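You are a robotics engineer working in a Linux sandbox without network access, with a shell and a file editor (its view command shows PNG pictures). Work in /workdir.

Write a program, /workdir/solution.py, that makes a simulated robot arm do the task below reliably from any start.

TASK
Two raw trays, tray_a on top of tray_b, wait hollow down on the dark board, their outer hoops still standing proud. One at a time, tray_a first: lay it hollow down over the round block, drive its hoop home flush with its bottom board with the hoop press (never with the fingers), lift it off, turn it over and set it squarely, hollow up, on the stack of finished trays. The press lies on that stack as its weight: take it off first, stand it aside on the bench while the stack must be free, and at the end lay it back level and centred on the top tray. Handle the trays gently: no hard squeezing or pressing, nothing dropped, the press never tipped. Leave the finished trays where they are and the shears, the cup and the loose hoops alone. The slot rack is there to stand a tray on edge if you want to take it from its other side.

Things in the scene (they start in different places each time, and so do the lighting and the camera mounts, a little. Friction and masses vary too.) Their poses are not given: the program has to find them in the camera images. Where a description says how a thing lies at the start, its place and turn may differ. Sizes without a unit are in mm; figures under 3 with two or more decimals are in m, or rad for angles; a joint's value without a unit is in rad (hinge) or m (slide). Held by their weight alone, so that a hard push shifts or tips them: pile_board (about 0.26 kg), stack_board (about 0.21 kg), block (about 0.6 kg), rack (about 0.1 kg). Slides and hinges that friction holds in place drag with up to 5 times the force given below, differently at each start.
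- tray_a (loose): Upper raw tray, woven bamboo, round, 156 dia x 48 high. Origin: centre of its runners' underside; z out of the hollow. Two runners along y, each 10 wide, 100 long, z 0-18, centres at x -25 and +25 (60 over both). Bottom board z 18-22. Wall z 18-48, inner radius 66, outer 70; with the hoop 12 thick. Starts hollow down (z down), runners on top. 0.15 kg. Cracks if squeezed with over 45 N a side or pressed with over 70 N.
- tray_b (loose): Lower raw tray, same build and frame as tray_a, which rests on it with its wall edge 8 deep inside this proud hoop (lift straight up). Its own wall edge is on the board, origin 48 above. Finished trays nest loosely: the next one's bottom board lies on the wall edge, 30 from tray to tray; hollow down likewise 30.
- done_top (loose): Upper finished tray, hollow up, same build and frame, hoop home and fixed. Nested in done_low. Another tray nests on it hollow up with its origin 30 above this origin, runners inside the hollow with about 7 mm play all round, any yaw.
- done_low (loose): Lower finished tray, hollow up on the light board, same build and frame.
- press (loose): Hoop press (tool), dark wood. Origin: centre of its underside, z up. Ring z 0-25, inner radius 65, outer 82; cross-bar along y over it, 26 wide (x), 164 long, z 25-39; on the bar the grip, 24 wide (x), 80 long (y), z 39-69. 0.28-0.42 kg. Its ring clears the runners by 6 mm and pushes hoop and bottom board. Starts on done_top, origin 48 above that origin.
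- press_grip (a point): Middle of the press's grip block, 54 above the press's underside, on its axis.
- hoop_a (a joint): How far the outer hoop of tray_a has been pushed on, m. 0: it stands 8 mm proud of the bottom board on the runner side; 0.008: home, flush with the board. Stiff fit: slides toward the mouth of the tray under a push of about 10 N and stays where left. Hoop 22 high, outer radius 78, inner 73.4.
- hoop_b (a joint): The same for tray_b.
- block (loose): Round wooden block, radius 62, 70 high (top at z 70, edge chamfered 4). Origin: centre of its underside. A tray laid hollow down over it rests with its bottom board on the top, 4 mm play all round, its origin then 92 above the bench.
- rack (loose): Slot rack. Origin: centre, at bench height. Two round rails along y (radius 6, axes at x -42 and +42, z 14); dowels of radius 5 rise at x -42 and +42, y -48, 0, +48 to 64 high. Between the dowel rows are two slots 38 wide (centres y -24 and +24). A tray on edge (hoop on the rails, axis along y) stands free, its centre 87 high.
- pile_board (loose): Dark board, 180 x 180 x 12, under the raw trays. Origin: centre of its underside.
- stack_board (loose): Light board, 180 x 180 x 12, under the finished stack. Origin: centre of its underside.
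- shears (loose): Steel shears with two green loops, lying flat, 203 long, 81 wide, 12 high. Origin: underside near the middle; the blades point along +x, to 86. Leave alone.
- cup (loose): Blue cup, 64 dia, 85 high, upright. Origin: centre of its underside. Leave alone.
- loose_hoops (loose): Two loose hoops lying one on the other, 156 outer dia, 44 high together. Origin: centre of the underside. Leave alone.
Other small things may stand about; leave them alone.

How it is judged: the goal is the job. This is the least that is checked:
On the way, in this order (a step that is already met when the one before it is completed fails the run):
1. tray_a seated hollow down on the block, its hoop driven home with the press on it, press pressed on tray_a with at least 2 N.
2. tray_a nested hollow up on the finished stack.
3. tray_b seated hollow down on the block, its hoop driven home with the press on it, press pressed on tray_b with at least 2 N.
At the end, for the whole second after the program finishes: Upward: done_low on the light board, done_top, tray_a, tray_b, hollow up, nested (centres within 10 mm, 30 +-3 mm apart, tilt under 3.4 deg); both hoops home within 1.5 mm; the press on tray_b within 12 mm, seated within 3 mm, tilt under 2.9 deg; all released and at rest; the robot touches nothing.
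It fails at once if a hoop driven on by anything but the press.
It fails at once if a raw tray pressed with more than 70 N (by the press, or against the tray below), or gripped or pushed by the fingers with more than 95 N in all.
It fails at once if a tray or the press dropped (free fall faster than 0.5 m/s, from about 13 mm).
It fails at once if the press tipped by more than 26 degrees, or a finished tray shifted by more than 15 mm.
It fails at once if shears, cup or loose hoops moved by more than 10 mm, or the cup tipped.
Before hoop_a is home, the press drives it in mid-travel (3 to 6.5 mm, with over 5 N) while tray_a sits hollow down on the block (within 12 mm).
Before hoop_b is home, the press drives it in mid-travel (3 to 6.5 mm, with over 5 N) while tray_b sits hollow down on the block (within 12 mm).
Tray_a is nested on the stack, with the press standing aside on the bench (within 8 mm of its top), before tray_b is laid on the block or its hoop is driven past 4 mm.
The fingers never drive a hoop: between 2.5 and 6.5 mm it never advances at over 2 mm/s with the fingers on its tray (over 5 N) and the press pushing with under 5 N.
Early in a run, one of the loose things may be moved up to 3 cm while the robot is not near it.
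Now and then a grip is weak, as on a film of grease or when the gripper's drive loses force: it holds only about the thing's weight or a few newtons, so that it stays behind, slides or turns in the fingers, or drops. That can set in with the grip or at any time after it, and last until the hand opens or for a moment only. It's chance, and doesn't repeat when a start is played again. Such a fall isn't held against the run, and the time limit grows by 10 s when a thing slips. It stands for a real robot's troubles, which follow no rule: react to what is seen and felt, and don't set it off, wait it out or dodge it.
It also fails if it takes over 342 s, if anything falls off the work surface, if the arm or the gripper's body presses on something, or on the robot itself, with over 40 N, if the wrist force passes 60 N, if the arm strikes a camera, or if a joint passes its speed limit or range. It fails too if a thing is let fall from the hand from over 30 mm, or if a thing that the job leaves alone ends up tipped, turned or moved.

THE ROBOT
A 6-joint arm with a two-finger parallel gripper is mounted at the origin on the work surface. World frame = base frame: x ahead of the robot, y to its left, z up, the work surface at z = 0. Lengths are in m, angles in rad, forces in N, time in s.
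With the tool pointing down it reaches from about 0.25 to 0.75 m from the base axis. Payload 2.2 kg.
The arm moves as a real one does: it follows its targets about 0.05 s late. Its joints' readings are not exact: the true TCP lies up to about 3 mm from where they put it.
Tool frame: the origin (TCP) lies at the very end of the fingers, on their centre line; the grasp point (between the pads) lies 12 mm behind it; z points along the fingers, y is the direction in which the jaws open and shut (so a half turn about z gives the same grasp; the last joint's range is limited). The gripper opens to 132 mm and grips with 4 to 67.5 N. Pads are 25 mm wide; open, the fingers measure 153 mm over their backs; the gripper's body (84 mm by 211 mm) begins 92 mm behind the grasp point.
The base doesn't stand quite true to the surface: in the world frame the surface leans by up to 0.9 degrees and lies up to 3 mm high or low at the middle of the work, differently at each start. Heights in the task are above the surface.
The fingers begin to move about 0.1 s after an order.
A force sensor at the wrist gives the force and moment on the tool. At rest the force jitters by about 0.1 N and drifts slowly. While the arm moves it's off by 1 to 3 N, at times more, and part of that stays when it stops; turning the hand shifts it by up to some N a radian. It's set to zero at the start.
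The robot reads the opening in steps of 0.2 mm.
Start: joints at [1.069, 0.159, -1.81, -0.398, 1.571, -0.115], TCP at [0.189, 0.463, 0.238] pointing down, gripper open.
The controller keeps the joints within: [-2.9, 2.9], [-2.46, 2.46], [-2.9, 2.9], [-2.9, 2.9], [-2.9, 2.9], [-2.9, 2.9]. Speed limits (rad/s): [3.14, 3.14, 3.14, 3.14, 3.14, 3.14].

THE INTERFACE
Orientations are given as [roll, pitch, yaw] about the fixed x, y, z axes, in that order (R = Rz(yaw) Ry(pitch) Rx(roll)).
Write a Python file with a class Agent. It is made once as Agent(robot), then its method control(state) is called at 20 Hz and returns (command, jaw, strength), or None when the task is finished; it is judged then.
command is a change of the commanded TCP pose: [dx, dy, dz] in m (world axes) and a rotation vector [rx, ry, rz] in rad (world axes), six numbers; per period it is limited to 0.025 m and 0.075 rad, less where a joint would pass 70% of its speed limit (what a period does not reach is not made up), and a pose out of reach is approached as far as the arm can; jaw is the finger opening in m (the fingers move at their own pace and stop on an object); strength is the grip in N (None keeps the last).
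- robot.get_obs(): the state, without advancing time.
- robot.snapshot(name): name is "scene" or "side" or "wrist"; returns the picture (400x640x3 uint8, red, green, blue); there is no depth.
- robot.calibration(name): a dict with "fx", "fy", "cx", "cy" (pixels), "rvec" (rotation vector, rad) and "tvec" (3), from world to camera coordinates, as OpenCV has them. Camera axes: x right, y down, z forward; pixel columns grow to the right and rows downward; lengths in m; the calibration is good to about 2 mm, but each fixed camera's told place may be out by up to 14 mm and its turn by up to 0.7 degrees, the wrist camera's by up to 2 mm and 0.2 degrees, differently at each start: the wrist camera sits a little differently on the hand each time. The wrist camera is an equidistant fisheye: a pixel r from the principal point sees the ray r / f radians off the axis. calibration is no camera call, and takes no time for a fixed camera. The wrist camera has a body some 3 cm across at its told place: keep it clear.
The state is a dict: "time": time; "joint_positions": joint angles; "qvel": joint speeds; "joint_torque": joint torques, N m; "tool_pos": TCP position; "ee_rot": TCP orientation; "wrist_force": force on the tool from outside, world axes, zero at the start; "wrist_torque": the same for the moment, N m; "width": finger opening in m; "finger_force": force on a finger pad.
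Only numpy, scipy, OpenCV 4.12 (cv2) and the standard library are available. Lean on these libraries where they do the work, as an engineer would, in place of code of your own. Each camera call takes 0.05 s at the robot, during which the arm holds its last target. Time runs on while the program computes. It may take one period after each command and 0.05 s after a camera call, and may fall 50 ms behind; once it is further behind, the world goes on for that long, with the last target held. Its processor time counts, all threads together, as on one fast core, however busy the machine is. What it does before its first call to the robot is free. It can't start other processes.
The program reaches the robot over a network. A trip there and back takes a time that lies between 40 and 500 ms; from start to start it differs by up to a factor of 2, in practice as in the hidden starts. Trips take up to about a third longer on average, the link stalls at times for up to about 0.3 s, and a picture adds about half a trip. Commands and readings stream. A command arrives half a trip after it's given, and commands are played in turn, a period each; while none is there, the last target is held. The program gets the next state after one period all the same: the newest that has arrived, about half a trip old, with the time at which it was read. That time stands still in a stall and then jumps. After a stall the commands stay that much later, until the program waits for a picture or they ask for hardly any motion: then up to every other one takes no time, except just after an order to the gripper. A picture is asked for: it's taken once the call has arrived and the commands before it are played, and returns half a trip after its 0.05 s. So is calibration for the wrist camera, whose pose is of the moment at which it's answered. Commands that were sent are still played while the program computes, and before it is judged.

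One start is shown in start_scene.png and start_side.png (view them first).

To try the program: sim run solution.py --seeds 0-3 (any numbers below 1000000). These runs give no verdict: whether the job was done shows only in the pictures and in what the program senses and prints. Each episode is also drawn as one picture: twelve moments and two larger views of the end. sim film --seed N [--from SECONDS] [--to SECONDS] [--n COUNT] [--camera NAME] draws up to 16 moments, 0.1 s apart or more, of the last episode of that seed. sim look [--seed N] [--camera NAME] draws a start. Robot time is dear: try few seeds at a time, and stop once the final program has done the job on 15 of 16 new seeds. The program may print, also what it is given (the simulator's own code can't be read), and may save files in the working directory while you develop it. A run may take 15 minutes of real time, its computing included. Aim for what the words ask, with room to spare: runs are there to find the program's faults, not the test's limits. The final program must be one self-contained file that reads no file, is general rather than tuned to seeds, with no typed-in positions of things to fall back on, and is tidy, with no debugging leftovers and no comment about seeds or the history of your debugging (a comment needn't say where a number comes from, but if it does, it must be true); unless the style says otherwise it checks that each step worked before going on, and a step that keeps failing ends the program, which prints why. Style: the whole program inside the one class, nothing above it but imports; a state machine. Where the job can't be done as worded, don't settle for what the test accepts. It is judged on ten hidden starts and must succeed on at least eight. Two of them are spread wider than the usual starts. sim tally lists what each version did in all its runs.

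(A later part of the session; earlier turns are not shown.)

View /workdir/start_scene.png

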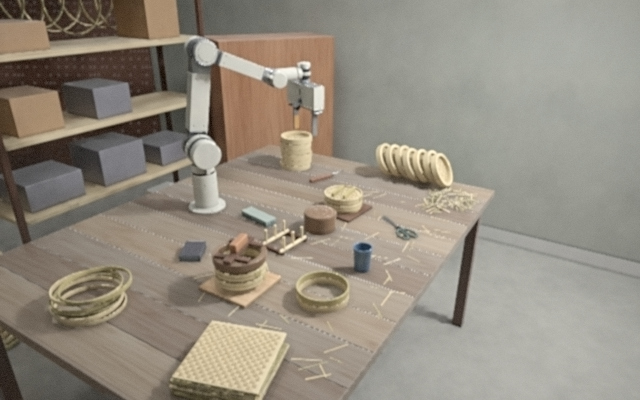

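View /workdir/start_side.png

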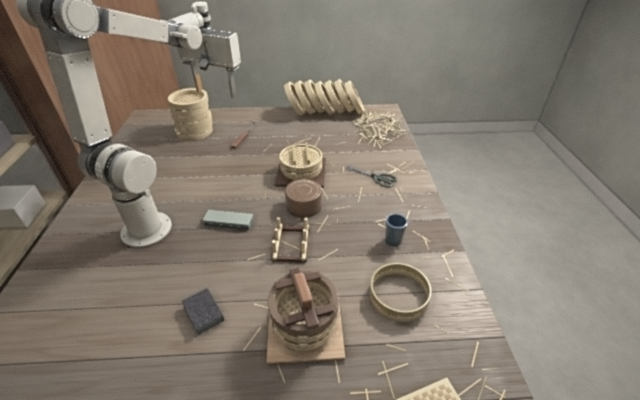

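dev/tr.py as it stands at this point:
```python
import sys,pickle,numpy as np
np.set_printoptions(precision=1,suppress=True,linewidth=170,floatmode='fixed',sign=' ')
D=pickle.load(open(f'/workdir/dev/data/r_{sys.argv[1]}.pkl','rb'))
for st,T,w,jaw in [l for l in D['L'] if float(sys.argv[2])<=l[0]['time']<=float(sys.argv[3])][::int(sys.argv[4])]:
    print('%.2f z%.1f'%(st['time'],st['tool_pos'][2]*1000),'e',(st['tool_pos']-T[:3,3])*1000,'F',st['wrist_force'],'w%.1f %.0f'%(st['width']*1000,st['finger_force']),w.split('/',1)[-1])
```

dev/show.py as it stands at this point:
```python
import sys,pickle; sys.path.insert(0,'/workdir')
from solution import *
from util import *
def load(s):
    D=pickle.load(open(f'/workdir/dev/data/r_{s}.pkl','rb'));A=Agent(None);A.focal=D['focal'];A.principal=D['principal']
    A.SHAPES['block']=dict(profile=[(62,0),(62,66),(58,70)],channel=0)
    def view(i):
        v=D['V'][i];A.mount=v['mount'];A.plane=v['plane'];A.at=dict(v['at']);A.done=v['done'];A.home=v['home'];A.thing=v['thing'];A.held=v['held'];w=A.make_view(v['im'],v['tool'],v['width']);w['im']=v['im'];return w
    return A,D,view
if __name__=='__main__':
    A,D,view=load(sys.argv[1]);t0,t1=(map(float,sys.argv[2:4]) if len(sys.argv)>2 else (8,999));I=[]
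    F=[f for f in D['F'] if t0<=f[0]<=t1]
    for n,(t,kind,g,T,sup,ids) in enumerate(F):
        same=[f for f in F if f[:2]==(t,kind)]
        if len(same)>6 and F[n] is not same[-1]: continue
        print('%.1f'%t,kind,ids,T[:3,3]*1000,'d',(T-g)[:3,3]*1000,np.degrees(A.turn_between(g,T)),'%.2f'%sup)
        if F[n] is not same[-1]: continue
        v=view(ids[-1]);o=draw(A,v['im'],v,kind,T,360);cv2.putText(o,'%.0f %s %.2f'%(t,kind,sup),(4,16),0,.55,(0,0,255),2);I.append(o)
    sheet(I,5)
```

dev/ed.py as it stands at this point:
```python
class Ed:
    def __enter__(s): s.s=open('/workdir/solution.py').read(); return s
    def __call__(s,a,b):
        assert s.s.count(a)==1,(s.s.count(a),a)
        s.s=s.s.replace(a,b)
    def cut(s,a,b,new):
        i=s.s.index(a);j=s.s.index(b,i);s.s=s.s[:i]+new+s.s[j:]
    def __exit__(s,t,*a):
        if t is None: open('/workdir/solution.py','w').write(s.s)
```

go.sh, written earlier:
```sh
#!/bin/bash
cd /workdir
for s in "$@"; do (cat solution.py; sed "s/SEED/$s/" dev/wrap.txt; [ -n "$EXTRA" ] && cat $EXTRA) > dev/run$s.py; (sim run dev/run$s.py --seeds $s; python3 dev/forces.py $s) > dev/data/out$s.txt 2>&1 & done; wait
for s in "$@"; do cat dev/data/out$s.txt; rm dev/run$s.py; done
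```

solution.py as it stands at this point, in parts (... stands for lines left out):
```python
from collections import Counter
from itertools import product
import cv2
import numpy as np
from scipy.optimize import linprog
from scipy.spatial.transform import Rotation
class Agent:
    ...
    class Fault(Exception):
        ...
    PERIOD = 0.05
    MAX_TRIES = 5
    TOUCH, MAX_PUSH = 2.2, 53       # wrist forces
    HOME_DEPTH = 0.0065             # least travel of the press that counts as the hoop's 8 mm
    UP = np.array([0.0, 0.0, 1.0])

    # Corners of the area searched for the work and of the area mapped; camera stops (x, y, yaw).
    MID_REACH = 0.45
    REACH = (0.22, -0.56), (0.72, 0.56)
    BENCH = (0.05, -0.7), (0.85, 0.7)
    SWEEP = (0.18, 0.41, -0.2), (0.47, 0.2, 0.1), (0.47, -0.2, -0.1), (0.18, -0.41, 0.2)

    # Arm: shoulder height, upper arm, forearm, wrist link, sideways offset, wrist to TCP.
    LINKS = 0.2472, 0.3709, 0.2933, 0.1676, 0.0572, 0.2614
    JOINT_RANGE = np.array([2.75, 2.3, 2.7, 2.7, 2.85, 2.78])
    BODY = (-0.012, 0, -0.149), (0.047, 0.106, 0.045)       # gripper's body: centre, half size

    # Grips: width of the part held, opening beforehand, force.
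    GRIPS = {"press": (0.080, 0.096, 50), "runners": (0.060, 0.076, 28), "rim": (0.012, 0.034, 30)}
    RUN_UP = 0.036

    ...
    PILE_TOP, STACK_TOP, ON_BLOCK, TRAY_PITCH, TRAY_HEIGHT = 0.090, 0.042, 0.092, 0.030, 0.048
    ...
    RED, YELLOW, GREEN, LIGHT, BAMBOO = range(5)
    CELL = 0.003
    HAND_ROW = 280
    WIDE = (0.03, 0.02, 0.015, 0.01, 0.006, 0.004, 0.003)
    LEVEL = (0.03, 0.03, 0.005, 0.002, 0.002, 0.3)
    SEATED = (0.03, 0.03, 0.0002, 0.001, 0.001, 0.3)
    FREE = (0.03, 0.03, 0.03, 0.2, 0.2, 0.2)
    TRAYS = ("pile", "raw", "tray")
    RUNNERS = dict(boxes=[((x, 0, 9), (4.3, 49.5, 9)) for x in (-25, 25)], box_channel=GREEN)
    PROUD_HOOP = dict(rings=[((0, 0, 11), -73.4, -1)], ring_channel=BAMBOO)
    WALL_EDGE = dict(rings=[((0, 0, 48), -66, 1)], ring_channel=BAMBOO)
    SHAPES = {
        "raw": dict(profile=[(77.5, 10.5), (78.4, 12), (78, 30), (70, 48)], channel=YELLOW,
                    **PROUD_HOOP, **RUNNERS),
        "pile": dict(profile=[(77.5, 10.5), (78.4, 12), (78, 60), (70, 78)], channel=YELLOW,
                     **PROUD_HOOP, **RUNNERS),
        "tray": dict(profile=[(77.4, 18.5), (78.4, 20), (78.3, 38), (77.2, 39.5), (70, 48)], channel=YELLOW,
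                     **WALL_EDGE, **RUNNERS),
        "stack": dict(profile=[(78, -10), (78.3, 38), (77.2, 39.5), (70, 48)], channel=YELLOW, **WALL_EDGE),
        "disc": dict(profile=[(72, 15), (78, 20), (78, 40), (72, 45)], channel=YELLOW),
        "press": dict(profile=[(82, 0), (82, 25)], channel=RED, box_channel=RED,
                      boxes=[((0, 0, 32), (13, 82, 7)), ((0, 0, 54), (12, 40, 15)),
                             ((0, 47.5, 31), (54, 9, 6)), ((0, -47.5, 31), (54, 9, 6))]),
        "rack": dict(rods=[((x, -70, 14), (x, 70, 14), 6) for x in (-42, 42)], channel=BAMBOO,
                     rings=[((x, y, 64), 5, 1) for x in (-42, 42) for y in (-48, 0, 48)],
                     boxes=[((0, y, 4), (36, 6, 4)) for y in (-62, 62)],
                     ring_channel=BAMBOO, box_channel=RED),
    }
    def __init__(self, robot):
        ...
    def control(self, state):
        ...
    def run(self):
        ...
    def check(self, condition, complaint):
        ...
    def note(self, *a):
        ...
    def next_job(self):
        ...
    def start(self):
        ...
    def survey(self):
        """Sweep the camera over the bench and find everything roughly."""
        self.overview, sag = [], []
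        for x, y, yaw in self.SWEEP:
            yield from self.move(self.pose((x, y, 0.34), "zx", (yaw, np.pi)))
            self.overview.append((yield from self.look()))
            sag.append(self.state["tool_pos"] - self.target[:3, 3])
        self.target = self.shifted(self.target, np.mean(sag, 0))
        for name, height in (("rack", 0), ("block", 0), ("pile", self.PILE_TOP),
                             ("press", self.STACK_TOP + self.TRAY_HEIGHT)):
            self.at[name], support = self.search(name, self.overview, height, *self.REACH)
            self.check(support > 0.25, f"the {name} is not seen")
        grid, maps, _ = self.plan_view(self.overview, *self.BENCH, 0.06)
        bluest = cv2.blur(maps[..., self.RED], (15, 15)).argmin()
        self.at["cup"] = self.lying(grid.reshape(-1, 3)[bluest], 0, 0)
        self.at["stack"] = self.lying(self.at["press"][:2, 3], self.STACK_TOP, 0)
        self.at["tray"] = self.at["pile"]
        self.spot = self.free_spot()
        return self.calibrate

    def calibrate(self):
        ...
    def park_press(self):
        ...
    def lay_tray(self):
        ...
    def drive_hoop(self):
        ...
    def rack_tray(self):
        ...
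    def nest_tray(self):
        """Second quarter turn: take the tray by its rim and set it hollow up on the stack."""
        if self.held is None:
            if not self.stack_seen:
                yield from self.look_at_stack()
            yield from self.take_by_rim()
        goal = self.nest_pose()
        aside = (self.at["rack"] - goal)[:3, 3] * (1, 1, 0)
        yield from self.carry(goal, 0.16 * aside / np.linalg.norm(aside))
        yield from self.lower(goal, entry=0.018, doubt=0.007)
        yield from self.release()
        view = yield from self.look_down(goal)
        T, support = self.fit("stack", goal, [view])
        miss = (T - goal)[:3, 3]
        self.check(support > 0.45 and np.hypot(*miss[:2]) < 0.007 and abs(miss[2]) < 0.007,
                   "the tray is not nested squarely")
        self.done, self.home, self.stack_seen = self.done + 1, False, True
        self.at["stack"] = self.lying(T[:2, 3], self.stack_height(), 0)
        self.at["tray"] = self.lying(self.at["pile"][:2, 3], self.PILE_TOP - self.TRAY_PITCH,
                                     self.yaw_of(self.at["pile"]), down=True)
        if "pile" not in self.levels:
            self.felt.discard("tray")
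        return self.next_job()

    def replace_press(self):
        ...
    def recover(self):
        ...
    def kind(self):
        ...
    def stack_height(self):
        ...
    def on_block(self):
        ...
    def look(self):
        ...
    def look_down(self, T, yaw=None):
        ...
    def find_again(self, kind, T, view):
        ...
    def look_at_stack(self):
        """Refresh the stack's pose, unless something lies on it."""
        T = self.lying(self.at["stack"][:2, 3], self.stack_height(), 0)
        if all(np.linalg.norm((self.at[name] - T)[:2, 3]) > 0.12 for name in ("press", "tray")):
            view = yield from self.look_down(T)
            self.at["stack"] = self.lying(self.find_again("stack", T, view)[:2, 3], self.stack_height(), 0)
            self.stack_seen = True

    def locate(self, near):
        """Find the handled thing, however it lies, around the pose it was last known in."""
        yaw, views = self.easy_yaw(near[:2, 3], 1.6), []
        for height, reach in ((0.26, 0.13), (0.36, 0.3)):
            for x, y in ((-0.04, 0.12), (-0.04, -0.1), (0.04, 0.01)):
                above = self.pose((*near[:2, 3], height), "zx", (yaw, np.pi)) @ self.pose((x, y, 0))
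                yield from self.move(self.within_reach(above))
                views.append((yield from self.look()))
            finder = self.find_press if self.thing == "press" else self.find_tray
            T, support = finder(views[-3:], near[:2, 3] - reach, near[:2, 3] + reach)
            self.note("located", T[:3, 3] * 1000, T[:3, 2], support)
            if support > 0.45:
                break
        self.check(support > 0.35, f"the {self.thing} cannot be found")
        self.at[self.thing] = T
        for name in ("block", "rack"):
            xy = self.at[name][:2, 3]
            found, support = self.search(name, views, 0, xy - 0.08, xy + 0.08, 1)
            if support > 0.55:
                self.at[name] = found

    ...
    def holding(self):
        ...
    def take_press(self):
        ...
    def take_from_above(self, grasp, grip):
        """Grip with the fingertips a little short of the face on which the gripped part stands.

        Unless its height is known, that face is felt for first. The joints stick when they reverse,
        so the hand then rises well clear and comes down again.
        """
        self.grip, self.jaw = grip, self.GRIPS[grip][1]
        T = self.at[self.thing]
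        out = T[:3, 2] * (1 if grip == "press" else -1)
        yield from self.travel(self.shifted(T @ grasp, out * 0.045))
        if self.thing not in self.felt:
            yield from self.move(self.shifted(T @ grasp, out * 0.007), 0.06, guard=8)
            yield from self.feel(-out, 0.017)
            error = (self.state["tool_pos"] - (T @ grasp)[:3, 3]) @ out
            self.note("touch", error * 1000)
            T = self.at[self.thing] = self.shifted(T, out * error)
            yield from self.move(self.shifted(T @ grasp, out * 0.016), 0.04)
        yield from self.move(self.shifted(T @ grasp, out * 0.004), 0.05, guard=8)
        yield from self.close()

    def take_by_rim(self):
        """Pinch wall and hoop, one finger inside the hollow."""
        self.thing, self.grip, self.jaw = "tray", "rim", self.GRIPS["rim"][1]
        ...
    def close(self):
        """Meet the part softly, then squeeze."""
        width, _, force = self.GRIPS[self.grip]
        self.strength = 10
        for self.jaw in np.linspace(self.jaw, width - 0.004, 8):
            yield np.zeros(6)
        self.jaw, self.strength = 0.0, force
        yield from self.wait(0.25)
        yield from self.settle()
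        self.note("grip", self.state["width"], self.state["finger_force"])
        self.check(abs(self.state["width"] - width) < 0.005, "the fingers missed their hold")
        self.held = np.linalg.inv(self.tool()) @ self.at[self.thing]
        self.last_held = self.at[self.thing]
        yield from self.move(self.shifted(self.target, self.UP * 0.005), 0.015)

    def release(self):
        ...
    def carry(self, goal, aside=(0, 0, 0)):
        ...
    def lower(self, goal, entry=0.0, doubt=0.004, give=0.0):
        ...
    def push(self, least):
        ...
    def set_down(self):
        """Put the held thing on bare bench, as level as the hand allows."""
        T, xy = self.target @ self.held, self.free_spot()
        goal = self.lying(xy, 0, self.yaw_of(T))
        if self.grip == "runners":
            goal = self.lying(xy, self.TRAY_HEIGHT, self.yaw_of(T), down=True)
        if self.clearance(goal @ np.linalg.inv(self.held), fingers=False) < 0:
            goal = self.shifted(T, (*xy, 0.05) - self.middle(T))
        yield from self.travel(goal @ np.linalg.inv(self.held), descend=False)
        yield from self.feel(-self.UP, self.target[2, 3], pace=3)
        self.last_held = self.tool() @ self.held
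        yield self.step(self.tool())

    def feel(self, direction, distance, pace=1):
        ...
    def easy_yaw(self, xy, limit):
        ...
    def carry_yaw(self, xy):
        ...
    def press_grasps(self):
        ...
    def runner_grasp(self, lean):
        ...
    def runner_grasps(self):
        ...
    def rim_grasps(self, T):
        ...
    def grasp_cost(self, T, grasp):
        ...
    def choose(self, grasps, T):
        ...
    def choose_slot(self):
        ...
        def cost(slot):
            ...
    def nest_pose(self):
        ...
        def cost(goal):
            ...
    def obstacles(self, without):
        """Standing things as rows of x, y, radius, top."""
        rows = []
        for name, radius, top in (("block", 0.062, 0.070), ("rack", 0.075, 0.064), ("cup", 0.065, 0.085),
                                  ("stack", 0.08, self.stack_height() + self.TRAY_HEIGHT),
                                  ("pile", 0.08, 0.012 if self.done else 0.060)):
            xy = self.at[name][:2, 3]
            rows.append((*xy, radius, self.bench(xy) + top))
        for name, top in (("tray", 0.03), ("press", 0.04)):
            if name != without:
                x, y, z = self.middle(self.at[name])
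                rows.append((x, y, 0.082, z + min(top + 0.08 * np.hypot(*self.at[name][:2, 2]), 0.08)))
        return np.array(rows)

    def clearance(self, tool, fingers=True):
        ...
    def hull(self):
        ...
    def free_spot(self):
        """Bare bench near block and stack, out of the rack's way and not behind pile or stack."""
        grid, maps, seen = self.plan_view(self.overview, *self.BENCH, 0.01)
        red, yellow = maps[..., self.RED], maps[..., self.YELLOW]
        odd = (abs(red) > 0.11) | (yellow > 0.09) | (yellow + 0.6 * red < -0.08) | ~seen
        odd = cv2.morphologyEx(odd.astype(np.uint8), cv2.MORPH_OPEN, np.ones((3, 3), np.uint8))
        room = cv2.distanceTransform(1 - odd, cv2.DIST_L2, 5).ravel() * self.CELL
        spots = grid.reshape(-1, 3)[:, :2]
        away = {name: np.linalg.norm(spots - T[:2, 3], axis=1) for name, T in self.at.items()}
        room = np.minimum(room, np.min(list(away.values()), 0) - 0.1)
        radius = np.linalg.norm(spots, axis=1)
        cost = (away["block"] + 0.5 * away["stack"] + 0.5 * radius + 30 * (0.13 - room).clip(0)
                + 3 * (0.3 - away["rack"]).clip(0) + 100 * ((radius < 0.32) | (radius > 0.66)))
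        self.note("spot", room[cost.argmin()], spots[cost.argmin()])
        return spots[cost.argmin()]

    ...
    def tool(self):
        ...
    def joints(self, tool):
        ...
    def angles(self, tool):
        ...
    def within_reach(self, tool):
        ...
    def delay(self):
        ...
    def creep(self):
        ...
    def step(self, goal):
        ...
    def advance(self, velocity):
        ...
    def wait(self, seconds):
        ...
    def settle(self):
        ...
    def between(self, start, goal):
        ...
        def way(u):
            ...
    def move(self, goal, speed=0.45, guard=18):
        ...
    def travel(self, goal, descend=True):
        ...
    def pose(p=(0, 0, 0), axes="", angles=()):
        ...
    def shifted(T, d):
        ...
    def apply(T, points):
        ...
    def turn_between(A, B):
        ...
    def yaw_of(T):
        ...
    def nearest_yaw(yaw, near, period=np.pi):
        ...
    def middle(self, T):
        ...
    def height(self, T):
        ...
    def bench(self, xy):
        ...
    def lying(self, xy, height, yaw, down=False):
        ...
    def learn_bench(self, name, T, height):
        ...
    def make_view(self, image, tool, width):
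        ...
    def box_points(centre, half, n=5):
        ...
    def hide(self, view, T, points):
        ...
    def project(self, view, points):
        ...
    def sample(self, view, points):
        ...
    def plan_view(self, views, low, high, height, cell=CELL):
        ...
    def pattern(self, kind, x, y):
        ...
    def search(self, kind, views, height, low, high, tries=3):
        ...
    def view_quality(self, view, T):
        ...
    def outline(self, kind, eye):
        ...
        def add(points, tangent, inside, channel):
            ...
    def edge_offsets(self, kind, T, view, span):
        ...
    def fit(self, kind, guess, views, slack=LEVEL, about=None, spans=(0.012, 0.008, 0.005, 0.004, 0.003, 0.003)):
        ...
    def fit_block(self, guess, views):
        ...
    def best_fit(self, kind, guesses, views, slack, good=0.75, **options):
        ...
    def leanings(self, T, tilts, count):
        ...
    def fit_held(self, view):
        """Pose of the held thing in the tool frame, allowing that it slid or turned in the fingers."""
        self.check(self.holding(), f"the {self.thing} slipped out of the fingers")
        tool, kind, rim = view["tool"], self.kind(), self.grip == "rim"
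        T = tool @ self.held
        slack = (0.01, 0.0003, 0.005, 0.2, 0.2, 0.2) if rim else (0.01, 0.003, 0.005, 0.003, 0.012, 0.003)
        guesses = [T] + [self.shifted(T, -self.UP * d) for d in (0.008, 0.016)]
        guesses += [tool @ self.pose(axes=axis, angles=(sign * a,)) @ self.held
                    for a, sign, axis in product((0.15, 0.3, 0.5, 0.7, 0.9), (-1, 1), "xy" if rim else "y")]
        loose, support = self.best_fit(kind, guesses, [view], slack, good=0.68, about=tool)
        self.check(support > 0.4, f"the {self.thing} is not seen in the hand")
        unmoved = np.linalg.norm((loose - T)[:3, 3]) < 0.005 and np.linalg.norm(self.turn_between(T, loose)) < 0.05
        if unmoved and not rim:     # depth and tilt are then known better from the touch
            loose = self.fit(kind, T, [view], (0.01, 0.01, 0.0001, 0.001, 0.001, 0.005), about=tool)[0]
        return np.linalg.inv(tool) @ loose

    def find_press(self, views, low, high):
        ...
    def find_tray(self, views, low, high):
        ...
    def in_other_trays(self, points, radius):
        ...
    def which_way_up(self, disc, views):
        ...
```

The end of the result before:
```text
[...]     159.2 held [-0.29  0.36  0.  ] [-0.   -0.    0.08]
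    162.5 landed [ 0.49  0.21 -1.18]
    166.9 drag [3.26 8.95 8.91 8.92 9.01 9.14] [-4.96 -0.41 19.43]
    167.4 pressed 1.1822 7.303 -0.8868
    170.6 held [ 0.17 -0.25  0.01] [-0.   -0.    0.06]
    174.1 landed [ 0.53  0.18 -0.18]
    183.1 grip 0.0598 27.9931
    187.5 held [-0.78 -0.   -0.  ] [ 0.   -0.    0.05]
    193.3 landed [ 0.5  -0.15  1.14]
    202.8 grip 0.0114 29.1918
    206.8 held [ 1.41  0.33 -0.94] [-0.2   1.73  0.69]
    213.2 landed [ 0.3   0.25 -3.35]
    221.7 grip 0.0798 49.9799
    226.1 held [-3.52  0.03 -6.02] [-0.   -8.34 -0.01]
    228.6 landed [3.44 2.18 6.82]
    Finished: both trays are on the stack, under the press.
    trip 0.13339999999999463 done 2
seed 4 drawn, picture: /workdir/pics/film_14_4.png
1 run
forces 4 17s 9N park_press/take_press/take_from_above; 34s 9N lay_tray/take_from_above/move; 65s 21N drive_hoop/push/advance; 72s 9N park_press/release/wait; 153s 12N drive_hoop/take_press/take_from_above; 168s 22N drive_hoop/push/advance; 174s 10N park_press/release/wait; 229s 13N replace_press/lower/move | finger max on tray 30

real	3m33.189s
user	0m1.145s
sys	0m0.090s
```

```bash
cd /workdir/dev; python3 tr.py 2 8 11 3; python3 - <<'E'
from show import *
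for s in (1,2,3,4):
    A,D,view=load(s);V=[view(i) for i in range(4)]
    grid, maps, seen = A.plan_view(V, (.05,-.7),(.9,.7), 0.06)
    for m in (maps[...,0],maps[...,1]+.6*maps[...,0],maps[...,1]+1.2*maps[...,0]):
        b=cv2.blur(m,(15,15));o=[]
        for k in range(3):
            p=grid.reshape(-1,3)[b.argmin()];o.append('%s %.2f'%(p[:2]*100,b.min()));b[np.linalg.norm(grid-p,axis=2)<.1]=0
        print(s,o)
E
cd ..; python3 dev/show.py 4 100 240 | grep -E "stack|^22|^23"
```

```text
8.04 z340.7 e [-1.1 -1.8 -0.0] F [-0.1 -0.1 -0.0] w20.0 0 look_down/travel/move
8.18 z340.7 e [ -9.4 -21.9   3.2] F [-0.7 -0.4 -0.1] w20.0 0 look_down/travel/move
8.32 z340.1 e [-25.5 -66.2  10.5] F [-0.7 -2.3  0.8] w20.0 0 look_down/travel/move
8.49 z332.4 e [-33.6 -85.0  12.5] F [ 0.0 -3.2 -0.5] w20.0 0 look_down/travel/move
8.63 z324.0 e [-35.8 -89.6  13.8] F [ 0.4 -0.8 -0.9] w20.0 0 look_down/travel/move
8.78 z315.0 e [-35.4 -89.1  14.5] F [-0.5 -0.9 -0.1] w20.0 0 look_down/travel/move
8.93 z305.8 e [-35.1 -88.9  15.0] F [-1.0  0.2 -0.4] w20.0 0 look_down/travel/move
9.08 z296.4 e [-34.7 -88.7  15.3] F [ 0.5 -1.1 -0.8] w20.0 0 look_down/travel/move
9.24 z289.0 e [-33.1 -84.9  17.7] F [ 0.3  0.8 -0.4] w20.0 0 look_down/travel/move
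9.38 z277.9 e [-35.8 -87.5  16.2] F [-0.2 -0.3  0.6] w20.0 0 look_down/travel/move
9.53 z266.0 e [-37.4 -87.3  14.1] F [ 0.7 -0.4 -0.8] w20.0 0 look_down/travel/move
9.62 z261.0 e [ -47.7 -112.6   18.5] F [-0.3 -1.1 -0.8] w20.0 0 look_down/travel/move
9.84 z249.7 e [-40.2 -92.8  13.8] F [-3.1 -7.5  0.0] w20.0 0 look_down/travel/move
9.99 z243.7 e [-20.9 -50.0   9.5] F [-0.1  1.4  1.4] w20.0 0 look_down/travel/move
10.13 z235.7 e [ -5.5 -11.4   1.6] F [ 0.7  1.3 -0.5] w20.0 0 look_down/look/wait
10.29 z233.8 e [-0.6  0.4 -0.3] F [ 0.3  0.3 -0.5] w20.0 0 look_down/look/wait
10.69 z234.4 e [ 0.3  0.1  0.3] F [ 0.4  0.2  0.3] w20.0 0 look_down/travel/move
10.84 z234.5 e [ 2.6 -3.2  0.4] F [-0.1 -0.4 -0.1] w20.0 0 look_down/travel/move
10.99 z234.5 e [ 6.0 -8.2  0.4] F [ 0.5 -0.5  0.0] w20.0 0 look_down/travel/move
1 ['[ 73.1 -13. ] -0.39', '[21.2  5. ] -0.25', '[30.5 -0.1] -0.22']
1 ['[ 73.1 -12.7] -0.33', '[ 24.5 -32.8] -0.17', '[21.2  5. ] -0.09']
1 ['[ 73.1 -12.7] -0.56', '[ 23.6 -31. ] -0.24', '[21.2  5. ] -0.24']
2 ['[ 71.9 -14.5] -0.50', '[20.9  6.5] -0.22', '[32.  -0.4] -0.18']
2 ['[ 71.6 -14.5] -0.38', '[ 23.9 -33.7] -0.19', '[61.7 49.1] -0.09']
2 ['[ 71.9 -14.5] -0.68', '[ 23.9 -33.7] -0.26', '[20.9  6.2] -0.20']
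3 ['[ 78.5 -12.4] -0.48', '[21.2  6.8] -0.25', '[27.5 -2.2] -0.22']
3 ['[ 78.5 -12.4] -0.40', '[64.1 28.4] -0.08', '[ 5. -7.] -0.08']
3 ['[ 78.5 -12.4] -0.69', '[20.9  6.8] -0.23', '[27.5 -1.9] -0.20']
4 ['[77.9 20. ] -0.22', '[31.7 -0.1] -0.22', '[20.9  5.6] -0.22']
4 ['[ 24.5 -33.4] -0.19', '[81.5 -8.8] -0.15', '[71.6 32.3] -0.10']
4 ['[ 24.5 -33.1] -0.27', '[81.8 -8.8] -0.25', '[31.7 -0.1] -0.21']
114.1 stack [22] [484.9 374.   72.6] d [ 0.5 -1.  -3. ] [-0.  -0.   0.2] 0.86
177.6 stack [35] [484.9 374.3  72.3] d [-3.   0.2 -3.7] [ 0.  -0.   0.1] 0.83
177.6 stack [35] [484.9 374.3  72.3] d [ 0.   0.2 -3.7] [ 0.  -0.   0.1] 0.84
216.4 stack [41] [485.2 373.7 103.7] d [ 0.3 -0.6 -2.2] [-0.  -0.   0.2] 0.87
226.1 press [43] [485.9 373.9 174.9] d [-0.1 -0.1 -1.1] [-0.1  0.1 -0. ] 0.67
226.1 press [43] [486.  373.8 173.9] d [ 0.1 -0.2  5.9] [-0.   0.1  0. ] 0.66
226.1 press [43] [486.1 373.8 173. ] d [ 0.1 -0.2 13. ] [ 0.  -0.1  0. ] 0.64
226.1 press [43] [482.7 372.8 182. ] d [2.7 0.9 5.5] [ 0.1 -0.2  0. ] 0.74
231.5 press [44] [486.9 371.7 149.3] d [ 1.7 -2.  -4.7] [ 0.  -0.   0.1] 0.76
```

```bash
cd /workdir/dev; python3 - <<'E'
from ed import Ed
with Ed() as r:
    r("(0.47, 0.2, 0.1), (0.47, -0.2, -0.1)","(0.5, 0.2, 0.1), (0.5, -0.2, -0.1)")
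    r("(radius < 0.32)","(radius < 0.355)")
    r("    JOINT_RANGE = np.array([2.75, 2.3, 2.7, 2.7, 2.85, 2.78])","    JOINT_RANGE = np.array([2.8, 2.35, 2.8, 2.8, 2.86, 2.82])")
    r('''        bluest = cv2.blur(maps[..., self.RED], (15, 15)).argmin()
        self.at["cup"] = self.lying(grid.reshape(-1, 3)[bluest], 0, 0)
''','''        blue = cv2.blur(-maps[..., self.YELLOW] - 1.2 * maps[..., self.RED], (15, 15))
        if blue.max() > 0.35:       # else the cup stands beyond the area worked in
            self.at["cup"] = self.lying(grid.reshape(-1, 3)[blue.argmax()], 0, 0)
''')
    r('''            xy = self.at[name][:2, 3]
            rows.append((*xy, radius, self.bench(xy) + top))
''','''            if name in self.at:
                xy = self.at[name][:2, 3]
                rows.append((*xy, radius, self.bench(xy) + top))
''')
    r('''            self.at["stack"] = self.lying(self.find_again("stack", T, view)[:2, 3], self.stack_height(), 0)
''','''            found = self.find_again("stack", T, view)
            self.at["stack"] = self.lying(found[:2, 3], self.stack_height(), 0)
            if "stack" in self.levels:      # its felt height corrects the camera's
                self.mount[2, 3] += 0.7 * np.clip((found - self.at["stack"])[2, 3], -0.004, 0.004)
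''')
    r.cut("        guesses += [tool @","        self.check(support > 0.4, f\"the {self.thing} is not seen in","""        if rim:
            turns = product("xy", (0.15, -0.15, 0.3, -0.3, 0.5, -0.5, 0.7, -0.7))
        else:       # it can only swing about the jaws' axis, toward hanging
            x, _, z = self.middle(self.held)
            swing = np.arctan2(-tool[2, 0], -tool[2, 2]) - np.arctan2(x, z)
            turns = [("y", np.copysign(a, swing)) for a in np.arange(0.12, abs(swing) - 0.3, 0.12)]
        guesses += [tool @ self.pose(axes=axis, angles=(a,)) @ self.held for axis, a in turns]
        loose, support = self.best_fit(kind, guesses, [view], slack, good=0.68, about=tool)
""")
    r('''        self.check(abs(self.state["width"] - width) < 0.005, "the fingers missed their hold")
''','''        self.check(abs(self.state["width"] - width) < 0.005, "the fingers missed their hold")
        self.check(self.state["finger_force"] > 0.5 * force, "the grip is weak")
''')
    r('''        yaw, views = self.easy_yaw(near[:2, 3], 1.6), []
''','''        T = self.at[self.thing]
        if abs(T[2, 2]) > 0.999 and np.linalg.norm((near - T)[:3, 3]) < 0.04 and self.failed != self.recover:
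            view = yield from self.look_down(T)
            found, support = self.fit(self.kind(), T, [view])
            if support > 0.72 and np.linalg.norm((found - T)[:3, 3]) < 0.007:    # it stayed where it was
                self.at[self.thing] = found
                return
        yaw, views = self.easy_yaw(near[:2, 3], 1.6), []
''')
    r("entry=0.018, doubt=0.007","entry=0.018, doubt=0.005")
    r('''        yield from self.feel(-self.UP, self.target[2, 3], pace=3)
''','''        yield from self.move(self.shifted(goal, self.UP * 0.04) @ np.linalg.inv(self.held), 0.04, guard=8)
        yield from self.feel(-self.UP, self.target[2, 3], pace=2)
''')
E
cd ..; time dev/go.sh 2 3 5 | grep -v -E " grip | spot "
```

```text
seed 2: ran (217.02 s, 1.25 s of it while the program computed)
  peaks (forces smoothed over 0.04 s; joint_speed as a share of its limit): {'wrist_N': 23.47, 'joint_speed': 0.48}
  printed:
    12.8 mount [-0.7   1.82] {'rack': [443.0, -133.0], 'block': [474.0, 50.0], 'pile': [498.0, -357.0], 'press': [462.0, 297.0], 'cup': [719.0, -145.0], 'stack': [462.0, 297.0], 'tray': [498.0, -357.0]}
    16.7 touch 4.3272
    26.6 touch 2.7936
    31.6 held [-2.   -0.8   0.01] [ 0.   -0.    0.01]
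    36.4 landed [ 0.35  0.09 -0.74]
    44.8 touch 0.1249
    50.9 held [-1.12 -0.62 -0.  ] [-0. -0.  0.]
    55.5 landed [0.61 0.12 0.08]
    66.9 held [-1.03 -0.19  0.01] [ 0.   -0.   -0.01]
    69.5 landed [ 0.66 -0.12  0.54]
    75.1 drag [1.81 3.91 3.72 8.43 8.64 8.42 8.67 8.65] [-4.02  0.27 18.64]
    75.6 pressed 0 12.1322 3.6892
    79.3 held [ 0.3   0.16 10.29] [ 0.   -0.28  0.01]
    81.6 landed [0.7  0.72 3.96]
    94.2 held [-3.26 -0.91 -0.  ] [ 0.   -0.    0.07]
    99.9 landed [0.43 0.09 0.29]
    113.3 held [-0.09  0.75 -2.36] [-1.03  1.19  0.8 ]
    118.2 landed [ 0.34  0.1  -1.29]
    130.6 held [-1.54 -0.84 -0.  ] [0. 0. 0.]
    135.1 landed [ 0.58  0.11 -0.19]
    146.9 held [-1.02 -0.44  0.01] [ 0.   -0.   -0.03]
    149.4 landed [ 0.87 -0.14  3.54]
    153.6 drag [2.14 8.04 8.23 8.31 8.08 8.36] [-6.11 -0.95 19.01]
    154.0 pressed 0 7.5336 0.0185
    157.9 held [0.1  0.59 5.56] [-0.   -0.23  0.01]
    162.6 landed [ 0.61  0.26 -4.5 ]
    174.0 held [-0.57 -1.36 -0.  ] [ 0.   -0.    0.07]
    179.8 landed [ 0.5  -0.09 -0.32]
    193.0 held [ 0.41  0.58 -2.9 ] [-1.03  1.44  0.26]
    197.8 landed [ 0.44  0.03 -0.79]
    210.2 held [-1.   -0.09  0.  ] [ 0. -0. -0.]
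    212.7 landed [ 0.61  0.01 -0.7 ]
    Finished: both trays are on the stack, under the press.
    trip 0.11670000000000069 done 2
seed 2 drawn, picture: /workdir/pics/film_17_2.png
1 run
forces 2 10s 9N calibrate/look_down/travel; 10s 9N calibrate/look_down/travel; 17s 10N park_press/take_press/take_from_above; 27s 8N park_press/take_press/take_from_above; 31s 8N park_press/carry/travel; 37s 24N park_press/release/wait; 45s 8N lay_tray/take_from_above/move; 75s 21N drive_hoop/push/advance; 78s 11N park_press/carry/travel; 84s 8N rack_tray/look_at_stack/look_down; 84s 8N rack_tray/look_at_stack/look_down; 154s 23N drive_hoop/push/advance | finger max on tray 30
seed 3: ran (216.37 s, 1.27 s of it while the program computed)
  peaks (forces smoothed over 0.04 s; joint_speed as a share of its limit): {'wrist_N': 23.53, 'joint_speed': 0.47}
  printed:
    12.0 mount [0.07 1.44] {'rack': [445.0, 90.0], 'block': [510.0, -112.0], 'pile': [423.0, 290.0], 'press': [418.0, -309.0], 'cup': [779.0, -100.0], 'stack': [418.0, -309.0], 'tray': [423.0, 290.0]}
    16.6 touch 2.0514
    21.6 held [-1.2  -1.14  0.  ] [-0.   -0.   -0.01]
    27.3 landed [ 0.35 -0.08 -3.31]
    36.5 touch -0.864
    42.5 held [ 0.78  0.27 -0.01] [-0.    0.   -0.02]
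    47.3 landed [ 0.46 -0.04  0.2 ]
    59.8 held [ 0.4  -0.52  0.  ] [ 0.   -0.   -0.03]
    62.7 landed [ 0.71 -0.3   0.39]
    67.7 drag [5.13 8.7  8.86 8.69 8.69 8.71] [-4.51  1.65 19.54]
    68.2 pressed 0 7.5828 -0.7909
    72.0 held [-0.13  0.04  0.  ] [ 0.   -0.   -0.02]
    75.5 landed [ 0.3  -0.2  -0.29]
    89.3 held [ 1.  -0.6 -0. ] [ 0.   -0.    0.04]
    95.6 landed [0.3  0.15 0.66]
    109.0 held [ 0.62 -0.35 -0.91] [-0.09  0.04 -1.03]
    112.8 landed [ 0.55 -0.22  3.83]
    125.9 held [ 0.92 -0.12 -0.01] [-0.    0.   -0.01]
    130.8 landed [ 0.4  -0.07  0.59]
    143.6 held [ 0.36 -0.42  0.  ] [-0.   -0.   -0.01]
    147.1 landed [ 0.66 -0.29  0.16]
    152.5 drag [3.51 8.71 8.75 8.48 8.85 8.74] [-4.72  1.36 19.8 ]
    153.0 pressed 0 7.4642 -0.3577
    157.1 held [-0.26 -0.04  0.  ] [-0.   -0.   -0.02]
    160.9 landed [ 0.15 -0.28 -0.22]
    173.2 held [ 0.82 -0.74 -0.  ] [ 0.   -0.    0.01]
    179.2 landed [0.36 0.   0.98]
    192.5 held [ 0.6  -0.4  -1.13] [ 0.27  0.17 -0.7 ]
    196.3 landed [ 0.35 -0.17  3.16]
    209.7 held [ 0.27 -0.72  0.  ] [ 0.   -0.    0.02]
    212.1 landed [ 0.43 -0.37  0.31]
    Finished: both trays are on the stack, under the press.
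    trip 0.14999999999997726 done 2
seed 3 drawn, picture: /workdir/pics/film_18_3.png
1 run
forces 3 17s 12N park_press/take_press/take_from_above; 47s 8N lay_tray/release/wait; 48s 8N lay_tray/release/wait; 59s 8N drive_hoop/carry/travel; 68s 20N drive_hoop/push/advance; 76s 10N park_press/release/wait; 153s 24N drive_hoop/push/advance; 161s 8N park_press/release/wait | finger max on tray 30
seed 5: ran (212.72 s, 1.34 s of it while the program computed)
  peaks (forces smoothed over 0.04 s; joint_speed as a share of its limit): {'wrist_N': 23.51, 'joint_speed': 0.54}
  printed:
    12.5 mount [1.71 1.54] {'rack': [546.0, 59.0], 'block': [528.0, -102.0], 'pile': [428.0, 355.0], 'press': [529.0, -353.0], 'cup': [755.0, -139.0], 'stack': [529.0, -353.0], 'tray': [428.0, 355.0]}
    16.6 touch 4.0653
    21.6 held [-1.17 -0.05  0.01] [ 0. -0.  0.]
    26.4 landed [ 0.46 -0.22 -0.61]
    34.5 touch 1.846
    40.6 held [0.21 0.67 0.01] [-0.   -0.   -0.01]
    45.2 landed [ 0.45 -0.02 -0.06]
    56.8 held [ 0.45 -0.35  0.01] [ 0. -0.  0.]
    59.7 landed [ 0.81 -0.13  0.12]
    63.9 drag [2.18 7.75 7.85 7.78 7.91 7.98] [-3.81  2.39 18.23]
    64.4 pressed 0 7.2945 0.1588
    68.3 held [-0.19  0.2   0.01] [ 0. -0. -0.]
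    71.5 landed [ 0.71 -0.48  0.29]
    84.7 held [-3.28 -0.74 -3.85] [ 0.01 -0.14  0.01]
    89.5 landed [ 0.63 -0.05  4.3 ]
    105.1 held [ 0.35  0.25 -2.56] [-0.48  1.48 -0.07]
    109.9 landed [ 0.38 -0.14 -0.63]
    123.4 held [ 0.62  0.17 -0.01] [-0.    0.   -0.01]
    128.2 landed [ 0.24  0.03 -0.17]
    140.3 held [ 0.11 -0.04  0.  ] [ 0. -0.  0.]
    143.5 landed [ 0.93 -0.09  0.89]
    148.5 drag [3.93 7.87 7.89 7.8  7.6  7.83] [-4.7   1.27 18.26]
    149.0 pressed 0 8.0001 0.095
    153.2 held [-0.1   0.1   0.01] [ 0. -0. -0.]
    156.7 landed [ 0.1  -0.47  0.15]
    168.5 held [ 0.37 -0.54 -0.  ] [ 0.   -0.    0.02]
    174.1 landed [ 0.64 -0.    1.78]
    189.2 held [ 1.44  0.28 -2.25] [-0.57  2.02 -0.12]
    194.1 landed [ 0.47 -0.11 -0.34]
    206.4 held [-1.71 -0.4   0.  ] [ 0.   -0.   -0.07]
    208.5 landed [ 0.39 -0.22  0.8 ]
    Finished: both trays are on the stack, under the press.
    trip 0.13329999999999842 done 2
seed 5 drawn, picture: /workdir/pics/film_19_5.png
1 run
forces 5 35s 8N lay_tray/take_from_above/move; 35s 8N lay_tray/take_from_above/move; 65s 21N drive_hoop/push/advance; 149s 24N drive_hoop/push/advance | finger max on tray 30

real	3m19.962s
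user	0m1.340s
sys	0m0.110s
```

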